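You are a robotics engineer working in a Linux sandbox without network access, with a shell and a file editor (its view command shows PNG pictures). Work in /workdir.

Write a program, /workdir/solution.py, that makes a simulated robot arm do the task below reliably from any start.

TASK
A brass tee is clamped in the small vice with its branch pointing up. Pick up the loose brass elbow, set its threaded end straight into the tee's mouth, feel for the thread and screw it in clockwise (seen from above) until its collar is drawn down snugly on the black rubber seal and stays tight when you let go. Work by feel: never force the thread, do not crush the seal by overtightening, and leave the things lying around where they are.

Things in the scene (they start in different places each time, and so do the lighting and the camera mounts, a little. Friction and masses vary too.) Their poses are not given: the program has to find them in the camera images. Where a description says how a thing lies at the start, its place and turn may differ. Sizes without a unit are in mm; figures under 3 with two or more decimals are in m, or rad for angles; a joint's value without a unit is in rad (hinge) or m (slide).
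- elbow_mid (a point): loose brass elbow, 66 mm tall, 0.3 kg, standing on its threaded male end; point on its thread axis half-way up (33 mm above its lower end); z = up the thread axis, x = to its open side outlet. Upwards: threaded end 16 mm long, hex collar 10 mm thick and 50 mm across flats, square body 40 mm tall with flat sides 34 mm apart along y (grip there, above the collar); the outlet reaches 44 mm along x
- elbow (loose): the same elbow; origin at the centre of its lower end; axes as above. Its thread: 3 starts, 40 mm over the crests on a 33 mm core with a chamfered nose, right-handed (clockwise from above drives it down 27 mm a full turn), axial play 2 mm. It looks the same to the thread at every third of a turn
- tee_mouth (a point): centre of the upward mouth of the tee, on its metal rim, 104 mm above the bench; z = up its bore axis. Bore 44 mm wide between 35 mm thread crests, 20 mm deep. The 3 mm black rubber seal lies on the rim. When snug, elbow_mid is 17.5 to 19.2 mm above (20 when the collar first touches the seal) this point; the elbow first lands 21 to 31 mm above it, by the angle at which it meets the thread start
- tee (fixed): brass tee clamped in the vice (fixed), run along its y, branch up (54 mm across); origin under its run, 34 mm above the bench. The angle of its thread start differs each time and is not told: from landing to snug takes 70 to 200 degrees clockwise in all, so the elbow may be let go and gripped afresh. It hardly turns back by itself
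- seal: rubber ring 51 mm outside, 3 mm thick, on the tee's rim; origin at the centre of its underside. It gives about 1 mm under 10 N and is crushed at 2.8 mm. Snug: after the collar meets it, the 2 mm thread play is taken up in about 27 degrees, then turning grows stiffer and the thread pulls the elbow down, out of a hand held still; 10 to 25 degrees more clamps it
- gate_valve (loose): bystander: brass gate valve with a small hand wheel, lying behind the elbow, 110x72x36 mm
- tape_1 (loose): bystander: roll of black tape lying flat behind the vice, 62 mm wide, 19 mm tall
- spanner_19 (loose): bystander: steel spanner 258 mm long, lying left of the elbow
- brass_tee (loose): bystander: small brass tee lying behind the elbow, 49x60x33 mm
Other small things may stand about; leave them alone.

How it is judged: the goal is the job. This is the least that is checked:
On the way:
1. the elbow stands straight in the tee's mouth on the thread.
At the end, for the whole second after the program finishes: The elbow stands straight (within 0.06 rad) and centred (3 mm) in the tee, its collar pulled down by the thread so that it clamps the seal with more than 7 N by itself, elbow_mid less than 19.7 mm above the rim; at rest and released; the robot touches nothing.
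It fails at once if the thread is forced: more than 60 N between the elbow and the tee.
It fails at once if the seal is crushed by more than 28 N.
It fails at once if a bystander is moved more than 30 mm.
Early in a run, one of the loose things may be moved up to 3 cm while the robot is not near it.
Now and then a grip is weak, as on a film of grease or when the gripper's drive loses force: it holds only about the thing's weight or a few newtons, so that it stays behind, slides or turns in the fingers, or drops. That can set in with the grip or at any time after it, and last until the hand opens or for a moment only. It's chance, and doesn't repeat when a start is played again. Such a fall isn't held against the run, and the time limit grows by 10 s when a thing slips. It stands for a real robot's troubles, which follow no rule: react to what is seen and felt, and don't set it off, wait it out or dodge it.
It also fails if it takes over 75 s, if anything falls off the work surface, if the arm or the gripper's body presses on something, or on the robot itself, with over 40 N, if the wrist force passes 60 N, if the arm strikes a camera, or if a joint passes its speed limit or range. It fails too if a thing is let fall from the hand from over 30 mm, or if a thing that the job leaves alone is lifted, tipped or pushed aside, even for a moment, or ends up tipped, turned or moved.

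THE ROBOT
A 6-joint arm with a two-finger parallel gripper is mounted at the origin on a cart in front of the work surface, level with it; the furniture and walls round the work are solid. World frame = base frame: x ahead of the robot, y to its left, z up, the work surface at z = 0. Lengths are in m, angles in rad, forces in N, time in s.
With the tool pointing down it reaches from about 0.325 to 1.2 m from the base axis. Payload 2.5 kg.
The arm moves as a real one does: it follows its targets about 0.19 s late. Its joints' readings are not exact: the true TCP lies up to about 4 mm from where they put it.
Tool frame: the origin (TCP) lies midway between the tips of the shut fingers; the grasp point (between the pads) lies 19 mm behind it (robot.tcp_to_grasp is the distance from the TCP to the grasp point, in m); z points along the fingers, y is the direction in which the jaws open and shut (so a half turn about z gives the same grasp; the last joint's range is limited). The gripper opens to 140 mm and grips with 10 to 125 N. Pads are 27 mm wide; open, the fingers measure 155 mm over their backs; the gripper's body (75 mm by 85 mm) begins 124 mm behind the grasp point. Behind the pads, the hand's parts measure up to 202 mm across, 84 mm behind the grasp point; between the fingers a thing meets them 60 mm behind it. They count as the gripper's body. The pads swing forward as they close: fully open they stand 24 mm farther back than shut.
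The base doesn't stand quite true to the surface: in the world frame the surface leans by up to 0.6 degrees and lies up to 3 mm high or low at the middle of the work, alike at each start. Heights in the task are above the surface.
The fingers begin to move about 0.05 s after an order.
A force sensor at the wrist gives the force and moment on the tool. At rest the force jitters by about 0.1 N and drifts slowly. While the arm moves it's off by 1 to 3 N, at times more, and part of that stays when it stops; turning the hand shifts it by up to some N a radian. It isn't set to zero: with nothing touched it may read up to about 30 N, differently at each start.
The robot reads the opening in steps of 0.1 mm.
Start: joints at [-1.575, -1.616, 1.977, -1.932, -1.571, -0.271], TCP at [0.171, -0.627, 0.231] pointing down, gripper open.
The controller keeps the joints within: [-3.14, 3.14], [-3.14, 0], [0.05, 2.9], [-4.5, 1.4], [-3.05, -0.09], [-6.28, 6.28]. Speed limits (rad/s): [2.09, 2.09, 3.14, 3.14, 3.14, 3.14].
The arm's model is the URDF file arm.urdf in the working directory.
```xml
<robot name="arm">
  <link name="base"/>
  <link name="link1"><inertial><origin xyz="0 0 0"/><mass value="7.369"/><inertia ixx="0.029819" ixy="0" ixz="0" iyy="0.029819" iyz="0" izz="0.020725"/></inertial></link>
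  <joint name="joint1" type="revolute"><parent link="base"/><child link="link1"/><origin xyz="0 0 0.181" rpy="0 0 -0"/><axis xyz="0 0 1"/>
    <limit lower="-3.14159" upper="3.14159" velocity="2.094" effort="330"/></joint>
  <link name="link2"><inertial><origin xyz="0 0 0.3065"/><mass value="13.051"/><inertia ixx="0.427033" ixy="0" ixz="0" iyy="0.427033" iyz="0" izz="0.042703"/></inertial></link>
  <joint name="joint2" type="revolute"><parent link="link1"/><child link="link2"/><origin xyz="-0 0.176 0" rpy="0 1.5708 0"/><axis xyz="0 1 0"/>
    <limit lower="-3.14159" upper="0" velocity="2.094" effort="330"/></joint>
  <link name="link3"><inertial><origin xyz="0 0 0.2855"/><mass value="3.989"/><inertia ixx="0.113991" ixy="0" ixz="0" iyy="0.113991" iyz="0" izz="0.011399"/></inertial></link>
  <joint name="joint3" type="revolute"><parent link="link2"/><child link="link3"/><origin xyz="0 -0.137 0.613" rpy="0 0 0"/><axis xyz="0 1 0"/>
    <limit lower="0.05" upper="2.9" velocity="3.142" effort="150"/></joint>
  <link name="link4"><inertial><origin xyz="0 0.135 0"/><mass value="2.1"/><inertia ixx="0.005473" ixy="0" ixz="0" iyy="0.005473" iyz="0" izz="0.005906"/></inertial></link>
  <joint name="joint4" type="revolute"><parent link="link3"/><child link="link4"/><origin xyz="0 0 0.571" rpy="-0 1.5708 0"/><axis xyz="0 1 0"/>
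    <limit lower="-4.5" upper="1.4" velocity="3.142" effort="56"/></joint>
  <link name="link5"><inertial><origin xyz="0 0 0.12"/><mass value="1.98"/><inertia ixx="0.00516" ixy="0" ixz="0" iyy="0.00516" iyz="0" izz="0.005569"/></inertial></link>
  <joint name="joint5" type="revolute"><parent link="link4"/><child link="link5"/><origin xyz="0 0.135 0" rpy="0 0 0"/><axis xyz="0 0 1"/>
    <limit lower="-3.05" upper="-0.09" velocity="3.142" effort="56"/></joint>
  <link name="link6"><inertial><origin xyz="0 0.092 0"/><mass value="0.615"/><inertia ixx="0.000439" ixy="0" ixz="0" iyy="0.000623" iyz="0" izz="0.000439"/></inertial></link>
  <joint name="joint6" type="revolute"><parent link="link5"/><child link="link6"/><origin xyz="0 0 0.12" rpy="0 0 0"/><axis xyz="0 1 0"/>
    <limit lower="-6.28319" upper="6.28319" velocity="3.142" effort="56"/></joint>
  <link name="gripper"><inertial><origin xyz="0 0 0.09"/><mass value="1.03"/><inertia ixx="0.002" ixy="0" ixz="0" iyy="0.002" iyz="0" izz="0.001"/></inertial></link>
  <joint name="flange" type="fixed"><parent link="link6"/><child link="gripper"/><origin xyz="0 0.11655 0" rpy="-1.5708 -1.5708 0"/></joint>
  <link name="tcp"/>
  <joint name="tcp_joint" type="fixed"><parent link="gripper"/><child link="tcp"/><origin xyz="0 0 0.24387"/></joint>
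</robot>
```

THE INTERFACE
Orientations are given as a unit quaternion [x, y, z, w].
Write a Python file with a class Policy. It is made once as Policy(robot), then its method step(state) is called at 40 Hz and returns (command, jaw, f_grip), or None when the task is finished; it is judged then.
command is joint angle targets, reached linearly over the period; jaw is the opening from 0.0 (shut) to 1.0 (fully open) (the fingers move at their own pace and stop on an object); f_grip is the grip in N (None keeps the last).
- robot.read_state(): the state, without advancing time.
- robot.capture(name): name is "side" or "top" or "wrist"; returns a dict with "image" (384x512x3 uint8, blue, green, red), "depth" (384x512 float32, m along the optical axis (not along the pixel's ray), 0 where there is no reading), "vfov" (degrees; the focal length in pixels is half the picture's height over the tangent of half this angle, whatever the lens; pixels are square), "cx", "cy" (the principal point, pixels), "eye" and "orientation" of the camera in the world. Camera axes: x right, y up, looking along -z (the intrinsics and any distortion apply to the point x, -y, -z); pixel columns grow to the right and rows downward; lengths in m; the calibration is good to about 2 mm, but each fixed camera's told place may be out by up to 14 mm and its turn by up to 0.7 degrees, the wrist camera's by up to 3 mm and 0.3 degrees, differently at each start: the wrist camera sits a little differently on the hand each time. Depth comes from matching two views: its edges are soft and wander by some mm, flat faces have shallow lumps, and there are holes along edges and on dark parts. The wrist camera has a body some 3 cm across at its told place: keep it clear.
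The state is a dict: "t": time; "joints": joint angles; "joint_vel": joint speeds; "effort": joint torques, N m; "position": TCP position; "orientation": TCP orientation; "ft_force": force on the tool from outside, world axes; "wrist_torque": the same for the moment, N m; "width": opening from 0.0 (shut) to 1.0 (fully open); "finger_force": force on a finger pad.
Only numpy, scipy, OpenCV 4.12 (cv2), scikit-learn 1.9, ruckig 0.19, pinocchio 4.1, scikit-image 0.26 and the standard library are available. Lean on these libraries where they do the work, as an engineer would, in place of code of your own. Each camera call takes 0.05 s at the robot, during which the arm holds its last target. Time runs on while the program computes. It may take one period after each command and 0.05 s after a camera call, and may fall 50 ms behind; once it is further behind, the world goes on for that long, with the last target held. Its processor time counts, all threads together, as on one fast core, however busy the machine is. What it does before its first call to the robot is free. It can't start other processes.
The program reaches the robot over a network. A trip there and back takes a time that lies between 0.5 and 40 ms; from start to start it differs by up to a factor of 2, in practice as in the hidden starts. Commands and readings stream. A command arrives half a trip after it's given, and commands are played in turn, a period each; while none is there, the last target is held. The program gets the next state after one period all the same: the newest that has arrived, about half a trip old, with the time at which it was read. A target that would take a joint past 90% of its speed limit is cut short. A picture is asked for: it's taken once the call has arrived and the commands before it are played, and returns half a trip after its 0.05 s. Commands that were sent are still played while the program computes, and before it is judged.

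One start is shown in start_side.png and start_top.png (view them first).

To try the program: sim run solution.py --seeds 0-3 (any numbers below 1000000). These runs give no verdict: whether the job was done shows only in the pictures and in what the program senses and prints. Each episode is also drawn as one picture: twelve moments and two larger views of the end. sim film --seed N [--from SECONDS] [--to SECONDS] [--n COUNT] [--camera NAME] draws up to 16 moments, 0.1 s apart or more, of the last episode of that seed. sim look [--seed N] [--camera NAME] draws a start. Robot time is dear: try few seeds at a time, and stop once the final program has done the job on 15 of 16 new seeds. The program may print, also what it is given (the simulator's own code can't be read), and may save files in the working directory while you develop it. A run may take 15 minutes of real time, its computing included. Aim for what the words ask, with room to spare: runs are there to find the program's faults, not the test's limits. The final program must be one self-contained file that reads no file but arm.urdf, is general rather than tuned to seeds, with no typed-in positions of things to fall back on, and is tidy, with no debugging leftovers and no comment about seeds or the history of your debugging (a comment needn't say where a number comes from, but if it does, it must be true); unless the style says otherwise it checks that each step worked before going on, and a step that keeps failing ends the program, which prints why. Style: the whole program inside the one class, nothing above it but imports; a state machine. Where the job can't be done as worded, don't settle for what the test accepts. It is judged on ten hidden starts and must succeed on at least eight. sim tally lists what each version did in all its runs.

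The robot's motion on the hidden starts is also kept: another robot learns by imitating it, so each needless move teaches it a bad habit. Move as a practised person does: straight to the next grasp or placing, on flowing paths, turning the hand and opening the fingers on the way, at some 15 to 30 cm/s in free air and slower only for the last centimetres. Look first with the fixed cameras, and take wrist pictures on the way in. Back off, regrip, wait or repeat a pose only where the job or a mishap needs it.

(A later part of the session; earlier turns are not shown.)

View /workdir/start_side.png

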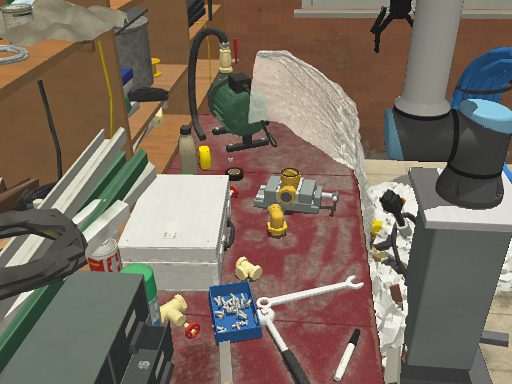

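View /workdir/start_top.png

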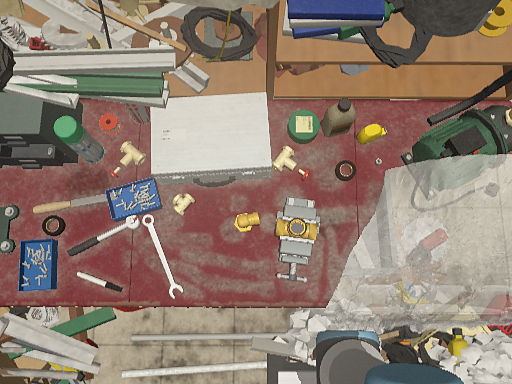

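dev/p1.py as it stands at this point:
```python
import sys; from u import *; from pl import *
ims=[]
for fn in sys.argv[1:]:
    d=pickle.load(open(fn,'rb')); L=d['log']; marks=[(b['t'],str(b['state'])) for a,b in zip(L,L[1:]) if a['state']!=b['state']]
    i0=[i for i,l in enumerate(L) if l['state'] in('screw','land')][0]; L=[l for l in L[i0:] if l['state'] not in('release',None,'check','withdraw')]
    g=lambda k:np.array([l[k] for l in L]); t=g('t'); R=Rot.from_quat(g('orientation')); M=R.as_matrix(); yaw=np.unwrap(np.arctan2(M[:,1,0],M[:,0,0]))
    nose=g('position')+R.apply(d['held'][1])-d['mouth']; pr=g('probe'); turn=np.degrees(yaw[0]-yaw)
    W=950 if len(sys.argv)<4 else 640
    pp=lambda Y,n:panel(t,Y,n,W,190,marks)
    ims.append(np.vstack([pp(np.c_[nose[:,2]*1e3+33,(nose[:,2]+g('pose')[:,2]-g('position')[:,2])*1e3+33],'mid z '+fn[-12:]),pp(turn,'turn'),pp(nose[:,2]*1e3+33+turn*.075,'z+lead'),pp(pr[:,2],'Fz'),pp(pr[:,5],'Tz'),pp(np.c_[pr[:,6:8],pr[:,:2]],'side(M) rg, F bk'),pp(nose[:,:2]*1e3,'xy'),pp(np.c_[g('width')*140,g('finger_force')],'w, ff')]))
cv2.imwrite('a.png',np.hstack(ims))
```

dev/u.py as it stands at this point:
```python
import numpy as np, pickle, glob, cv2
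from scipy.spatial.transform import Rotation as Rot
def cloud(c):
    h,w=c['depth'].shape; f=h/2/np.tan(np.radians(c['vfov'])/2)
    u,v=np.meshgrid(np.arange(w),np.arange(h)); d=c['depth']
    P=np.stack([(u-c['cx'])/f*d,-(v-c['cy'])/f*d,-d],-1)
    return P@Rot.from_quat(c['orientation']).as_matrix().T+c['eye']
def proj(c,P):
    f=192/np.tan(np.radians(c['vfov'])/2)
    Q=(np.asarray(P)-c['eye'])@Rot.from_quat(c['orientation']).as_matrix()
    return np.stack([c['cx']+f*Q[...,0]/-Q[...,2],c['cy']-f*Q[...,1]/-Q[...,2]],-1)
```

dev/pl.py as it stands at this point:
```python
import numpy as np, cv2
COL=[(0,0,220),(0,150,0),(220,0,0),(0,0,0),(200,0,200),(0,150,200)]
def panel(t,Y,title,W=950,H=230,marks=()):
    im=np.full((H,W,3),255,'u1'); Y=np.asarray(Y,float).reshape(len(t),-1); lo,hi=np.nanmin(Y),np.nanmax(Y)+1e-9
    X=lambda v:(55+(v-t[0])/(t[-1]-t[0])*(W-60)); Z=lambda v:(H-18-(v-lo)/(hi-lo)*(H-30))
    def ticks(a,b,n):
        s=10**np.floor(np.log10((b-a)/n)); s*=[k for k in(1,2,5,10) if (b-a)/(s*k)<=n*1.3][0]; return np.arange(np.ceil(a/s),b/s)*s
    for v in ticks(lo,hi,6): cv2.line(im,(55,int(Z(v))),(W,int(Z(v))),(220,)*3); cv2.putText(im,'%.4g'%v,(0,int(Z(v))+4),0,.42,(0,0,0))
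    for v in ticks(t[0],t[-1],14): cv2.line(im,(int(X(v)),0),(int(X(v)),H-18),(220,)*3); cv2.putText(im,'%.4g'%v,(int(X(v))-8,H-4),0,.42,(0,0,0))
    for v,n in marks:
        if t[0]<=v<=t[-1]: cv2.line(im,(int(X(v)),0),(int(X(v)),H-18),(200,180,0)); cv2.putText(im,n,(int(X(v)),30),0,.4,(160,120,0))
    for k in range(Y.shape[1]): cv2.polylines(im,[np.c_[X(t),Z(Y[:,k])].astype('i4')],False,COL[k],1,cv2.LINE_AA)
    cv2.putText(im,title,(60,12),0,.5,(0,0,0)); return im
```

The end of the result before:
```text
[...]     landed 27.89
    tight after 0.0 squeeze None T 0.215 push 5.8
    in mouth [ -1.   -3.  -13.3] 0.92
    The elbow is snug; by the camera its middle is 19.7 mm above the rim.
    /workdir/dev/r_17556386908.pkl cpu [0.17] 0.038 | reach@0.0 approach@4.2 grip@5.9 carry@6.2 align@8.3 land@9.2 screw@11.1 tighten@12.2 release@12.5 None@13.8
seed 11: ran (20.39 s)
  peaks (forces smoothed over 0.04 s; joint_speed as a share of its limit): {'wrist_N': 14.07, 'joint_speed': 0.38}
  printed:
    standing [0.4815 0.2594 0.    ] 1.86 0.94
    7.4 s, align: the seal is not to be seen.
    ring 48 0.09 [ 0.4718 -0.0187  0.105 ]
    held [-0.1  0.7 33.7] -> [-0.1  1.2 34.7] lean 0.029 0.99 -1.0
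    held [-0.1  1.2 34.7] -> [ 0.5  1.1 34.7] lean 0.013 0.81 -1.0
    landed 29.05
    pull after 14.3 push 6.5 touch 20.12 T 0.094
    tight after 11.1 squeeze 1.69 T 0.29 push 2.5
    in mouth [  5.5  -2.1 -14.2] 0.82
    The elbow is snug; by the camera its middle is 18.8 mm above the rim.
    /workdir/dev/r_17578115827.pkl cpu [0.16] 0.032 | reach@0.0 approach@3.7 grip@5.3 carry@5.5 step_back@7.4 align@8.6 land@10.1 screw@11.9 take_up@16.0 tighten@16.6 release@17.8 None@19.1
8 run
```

```bash
cd /workdir/dev; python p1.py r_17526671805.pkl r_17536191397.pkl r_17526735117.pkl; cp a.png b.png; python p1.py r_17561730832.pkl r_17567842890.pkl r_17556386908.pkl
```

View /workdir/dev/b.png

View /workdir/dev/a.png

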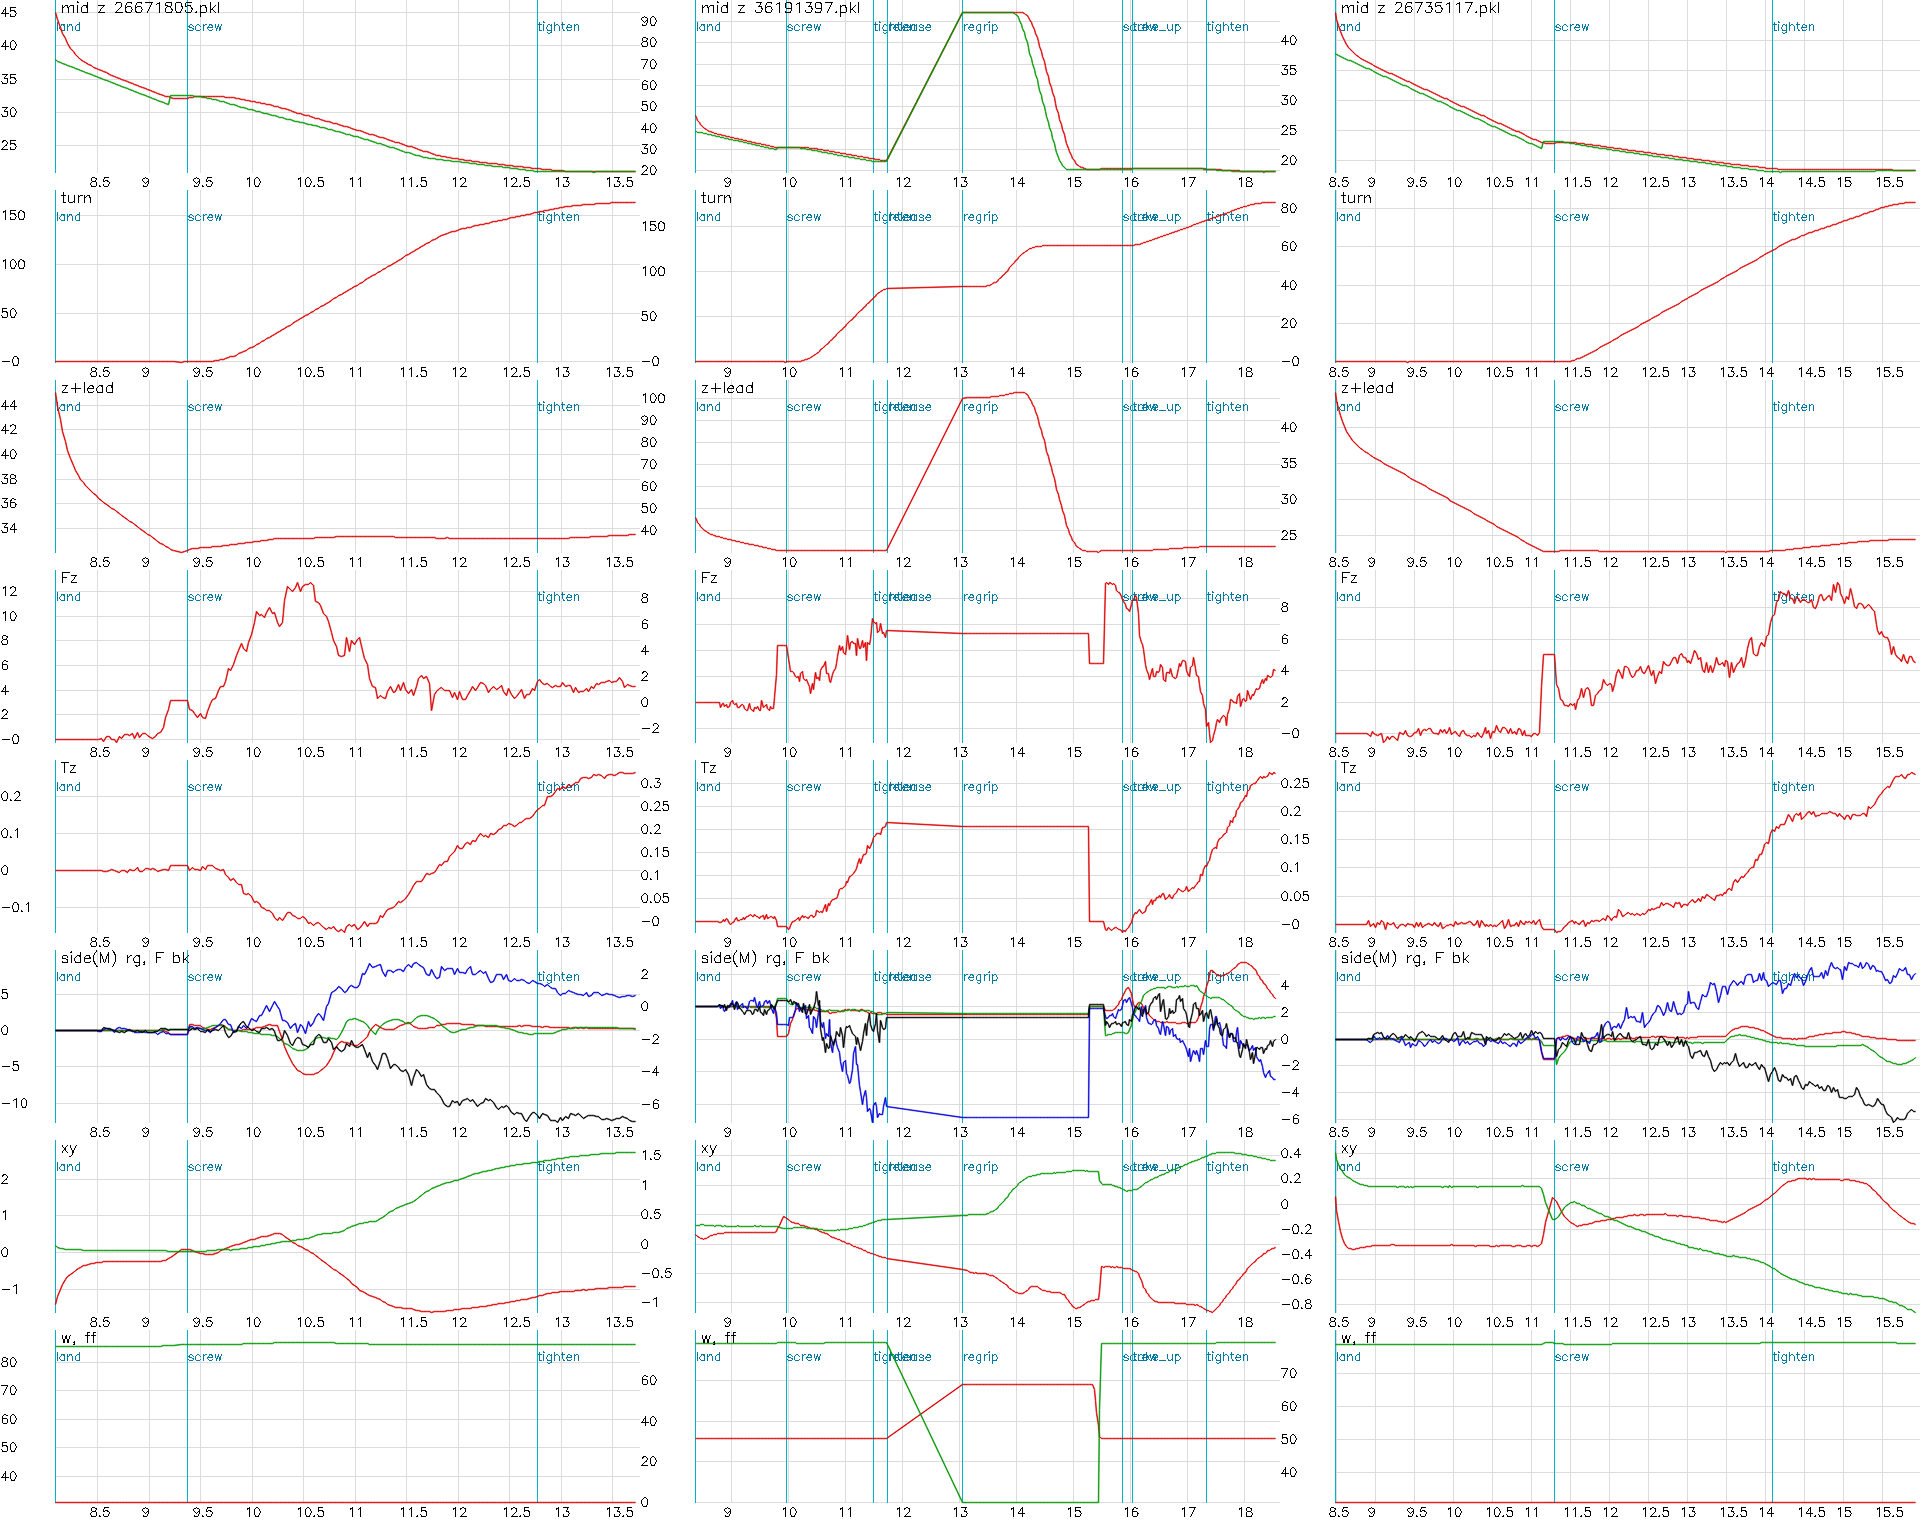

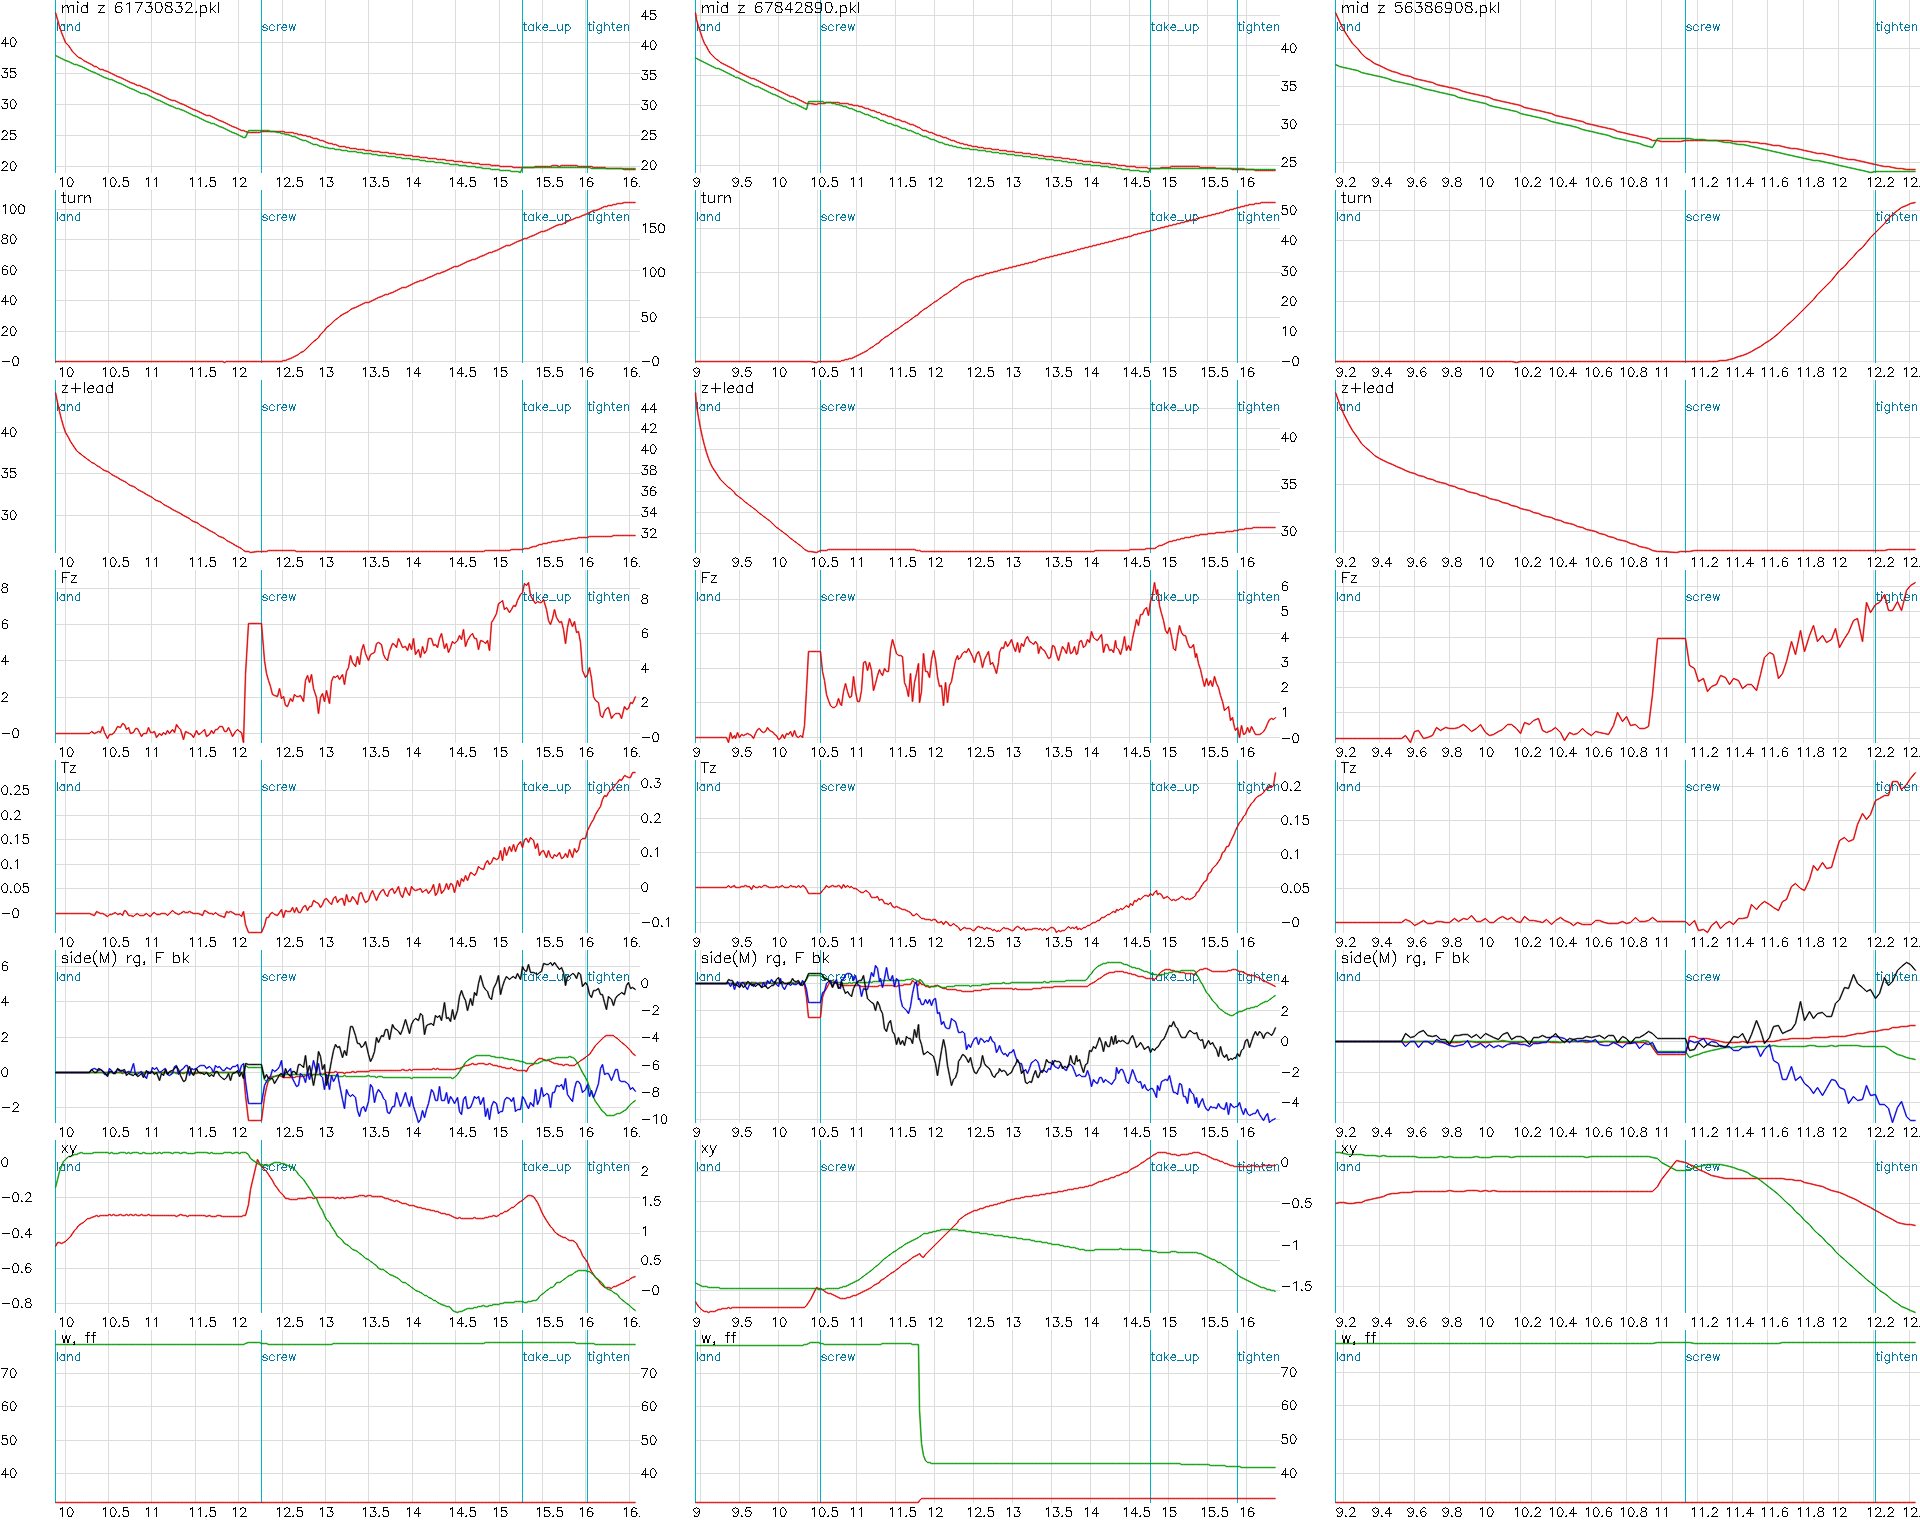

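```bash
cd /workdir/dev; cat > p2.py <<'E'
import sys; from u import *; from pl import *
ims=[]
for fn in sys.argv[1:]:
    d=pickle.load(open(fn,'rb')); L=d['log']; marks=[(b['t'],str(b['state'])[:4]) for a,b in zip(L,L[1:]) if a['state']!=b['state']]
    g=lambda k:np.array([l[k] for l in L]); t=g('t'); R=Rot.from_quat(g('orientation')); M=R.as_matrix(); yaw=np.unwrap(np.arctan2(M[:,1,0],M[:,0,0]))
    pp=lambda Y,n:panel(t,Y,n,660,150,marks)
    ims.append(np.vstack([pp(np.c_[yaw,g('joints')[:,5]],'yaw,q6 '+fn[-12:]),pp(g('wrist_torque')[:,2],'Tz'),pp(g('ft_force'),'F world'),pp(R.inv().apply(g('wrist_torque'))[:,:2].clip(-.6,.6),'M tool'),pp(g('finger_force'),'ff')]))
cv2.imwrite('a.png',np.vstack([np.hstack(ims[i:i+3]) for i in range(0,len(ims),3)]))
E
python p2.py r_17526671805.pkl r_17536191397.pkl r_17526735117.pkl r_17561730832.pkl r_17567842890.pkl r_17556386908.pkl
```

View /workdir/dev/a.png

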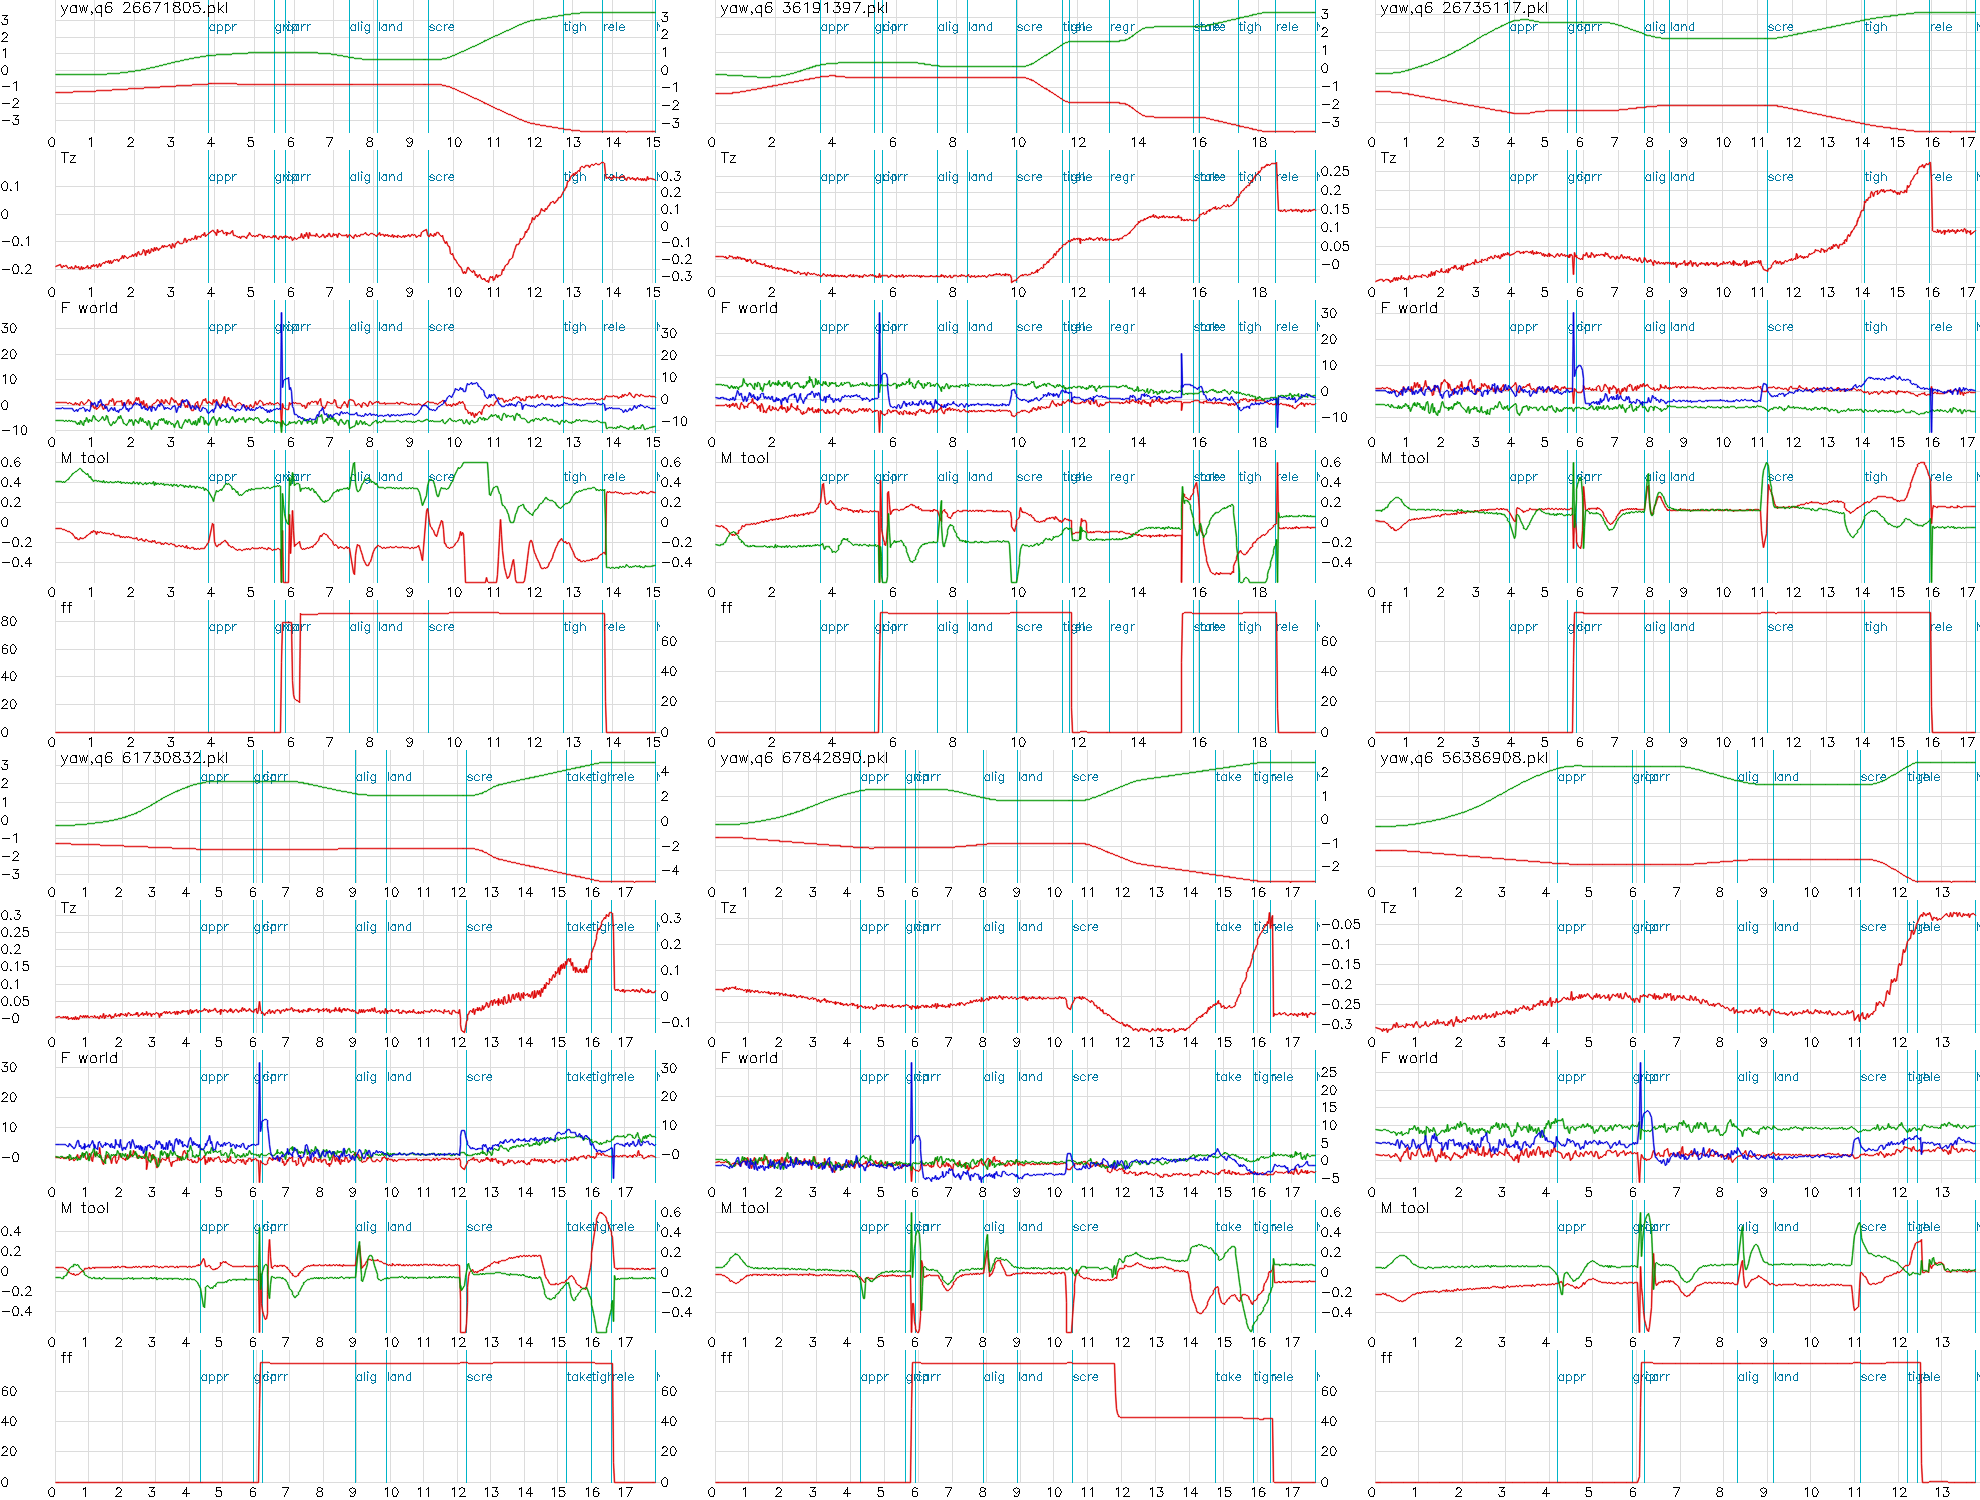

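```bash
cd /workdir/dev; cat > spin.py <<'E'
import numpy as np, pickle, time
class Policy:
    def __init__(s,r): s.L=[]; s.q=None
    def step(s,st):
        if s.q is None: s.q=np.array(st['joints'])
        s.L.append(st); n=len(s.L)
        if n>220: pickle.dump(s.L,open('/workdir/dev/s_%d.pkl'%time.time_ns(),'wb')); return None
        s.q[5]=min(s.q[5]+min(n/10,1)*1.2/40,6.0); return s.q,.3,40
E
cd ..; sim run dev/spin.py --seeds 5-10 | grep ran; cd dev; cat > p3.py <<'E'
from u import *; from pl import *
ims=[]
for fn in sorted(glob.glob('s_*.pkl')):
    L=pickle.load(open(fn,'rb'))[5:-3]; g=lambda k:np.array([l[k] for l in L]); q=g('joints')[:,5]; R=Rot.from_quat(g('orientation'))
    pp=lambda Y,n:panel(q,Y,n,640,220)
    ims.append(np.hstack([pp(g('wrist_torque'),'M world'),pp(R.inv().apply(g('wrist_torque')),'M tool'),pp(cv2.blur(g('ft_force'),(1,9)),'F world')]))
cv2.imwrite('a.png',np.vstack(ims))
E
python p3.py
```

View /workdir/dev/a.png

```text
seed 5: ran (6.81 s)
seed 6: ran (6.81 s)
seed 7: ran (6.81 s)
seed 8: ran (6.81 s)
seed 9: ran (6.81 s)
seed 10: ran (6.81 s)
```

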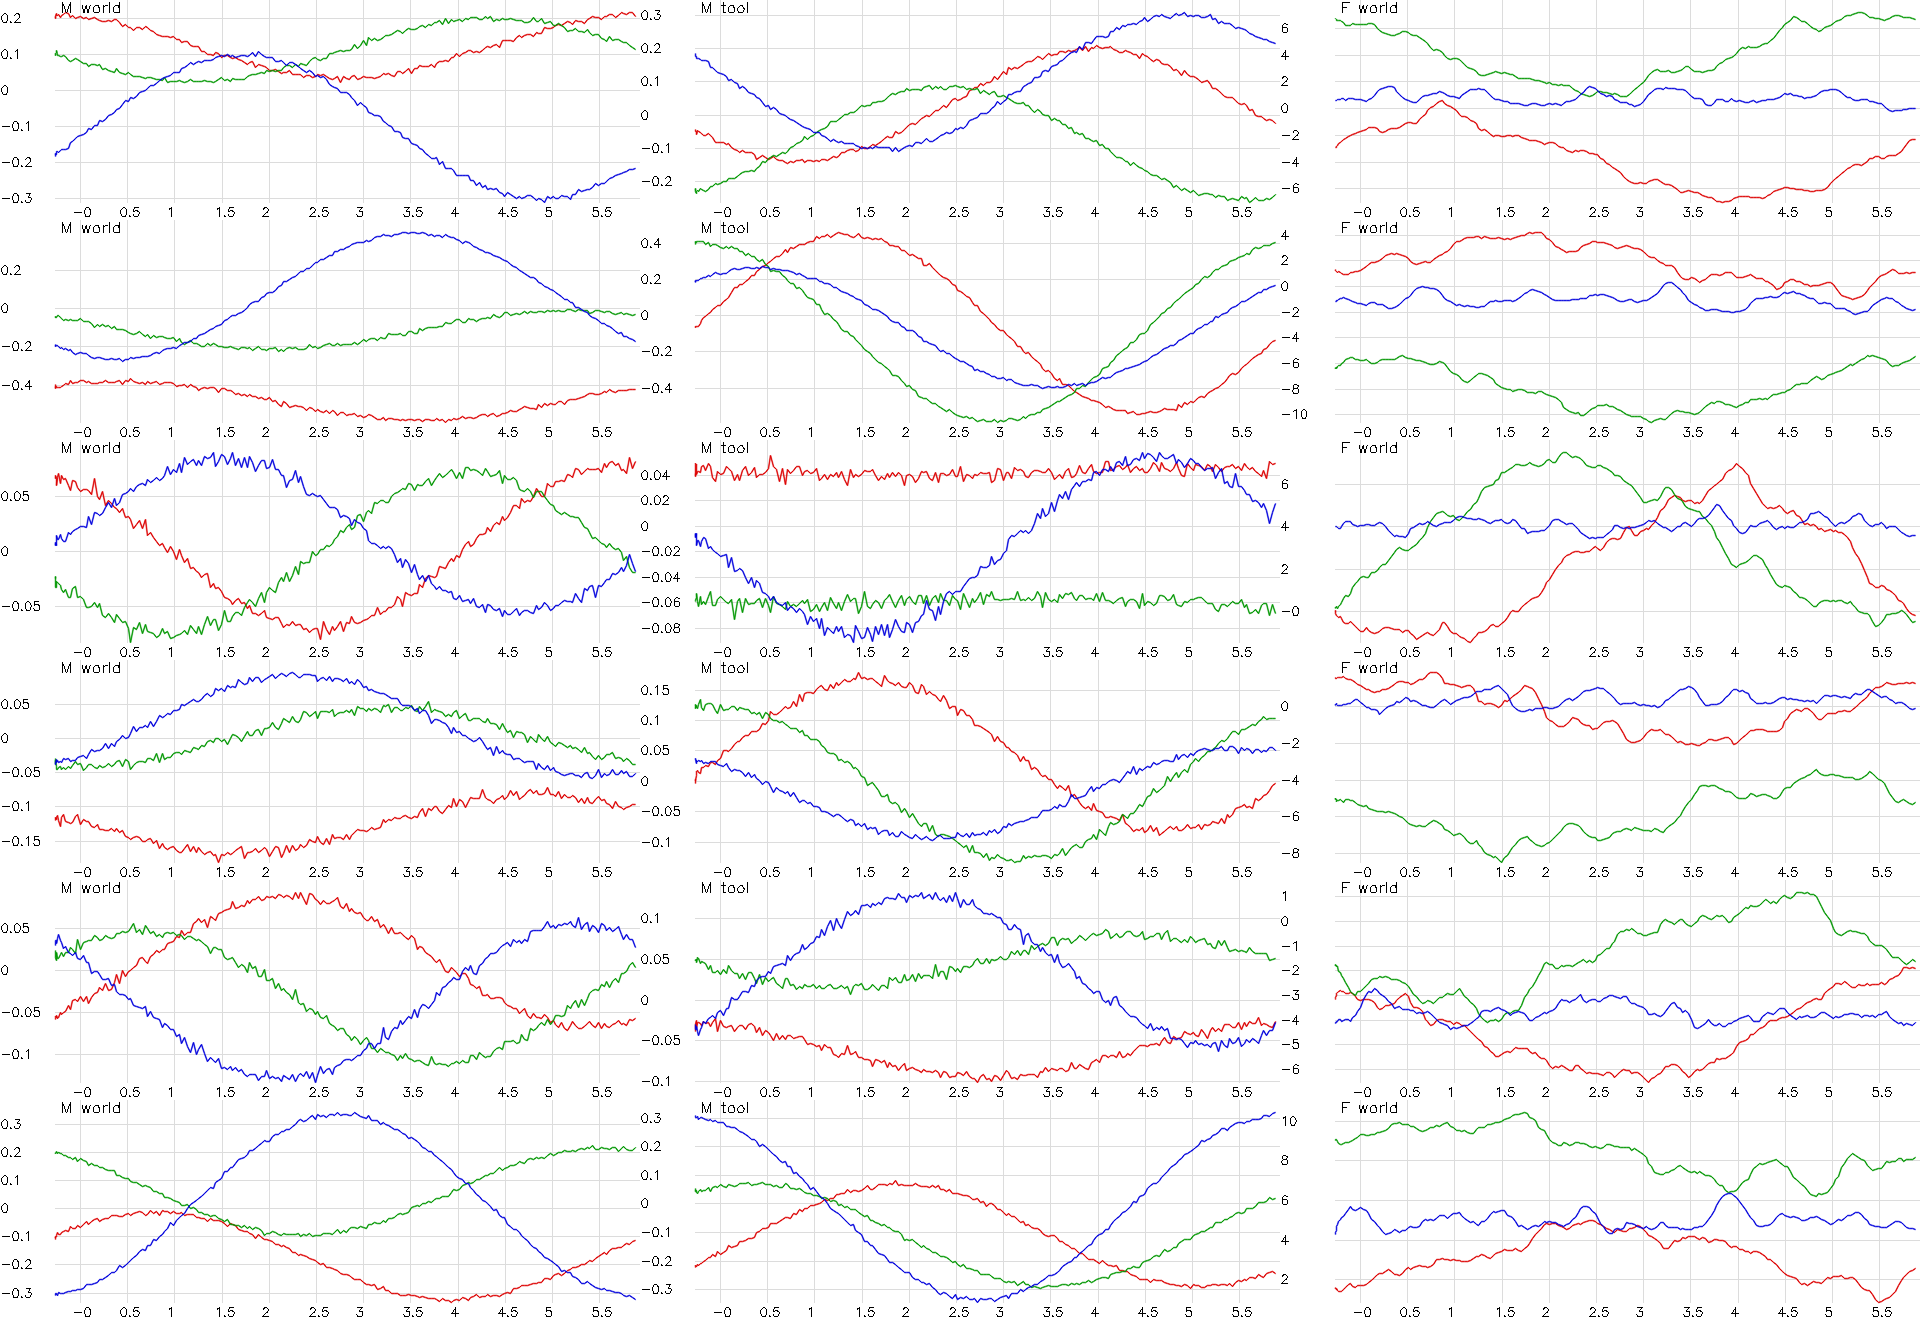

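```bash
cd /workdir/dev; cat > p4.py <<'E'
from u import *; from pl import *
ims=[]
for fn in sorted(glob.glob('old/r_171*.pkl')+glob.glob('r_*.pkl')):
    d=pickle.load(open(fn,'rb')); L=d['log']; S=[l['state'] for l in L]
    if 'take_up' not in S: continue
    i=S.index('take_up'); j=S.index('release',i); T=[l['wrist_torque'][2] for l in L]
    print(fn,'true torque %.3f'%(np.mean(T[j-8:j])-np.mean(T[j+8:j+16])))
    L=L[i-40:j]; g=lambda k:np.array([l[k] for l in L]); h=(g('position')+Rot.from_quat(g('orientation')).apply(d['held'][1])-d['mouth'])[:,2]*1e3+33
    ims.append(panel(g('t')-L[40]['t'],np.c_[h,h+g('probe')[:,2]/10,h.min()+(g('wrist_torque')[:,2]-T[i-40])*10],fn,640,260,[(b['t']-L[40]['t'],b['state']) for a,b in zip(L,L[1:]) if a['state']!=b['state']]))
d=pickle.load(open('r_17578115827.pkl','rb')); w=[c['image'] for c in d['pics'] if c['name']=='wrist']
ims=ims[:9]
cv2.imwrite('a.png',np.vstack([np.hstack(ims[i:i+3]) for i in (0,3,6)]+[np.hstack([cv2.resize(x,(640,480)) for x in w[1:4]])]))
E
python p4.py
```

View /workdir/dev/a.png

```text
old/r_17132464154.pkl true torque 0.251
old/r_17133900675.pkl true torque 0.295
old/r_17135013883.pkl true torque 0.236
old/r_17136273580.pkl true torque 0.260
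r_17524405446.pkl true torque 0.309
r_17536191397.pkl true torque 0.280
r_17561730832.pkl true torque 0.218
r_17567842890.pkl true torque 0.349
r_17578115827.pkl true torque 0.273
```

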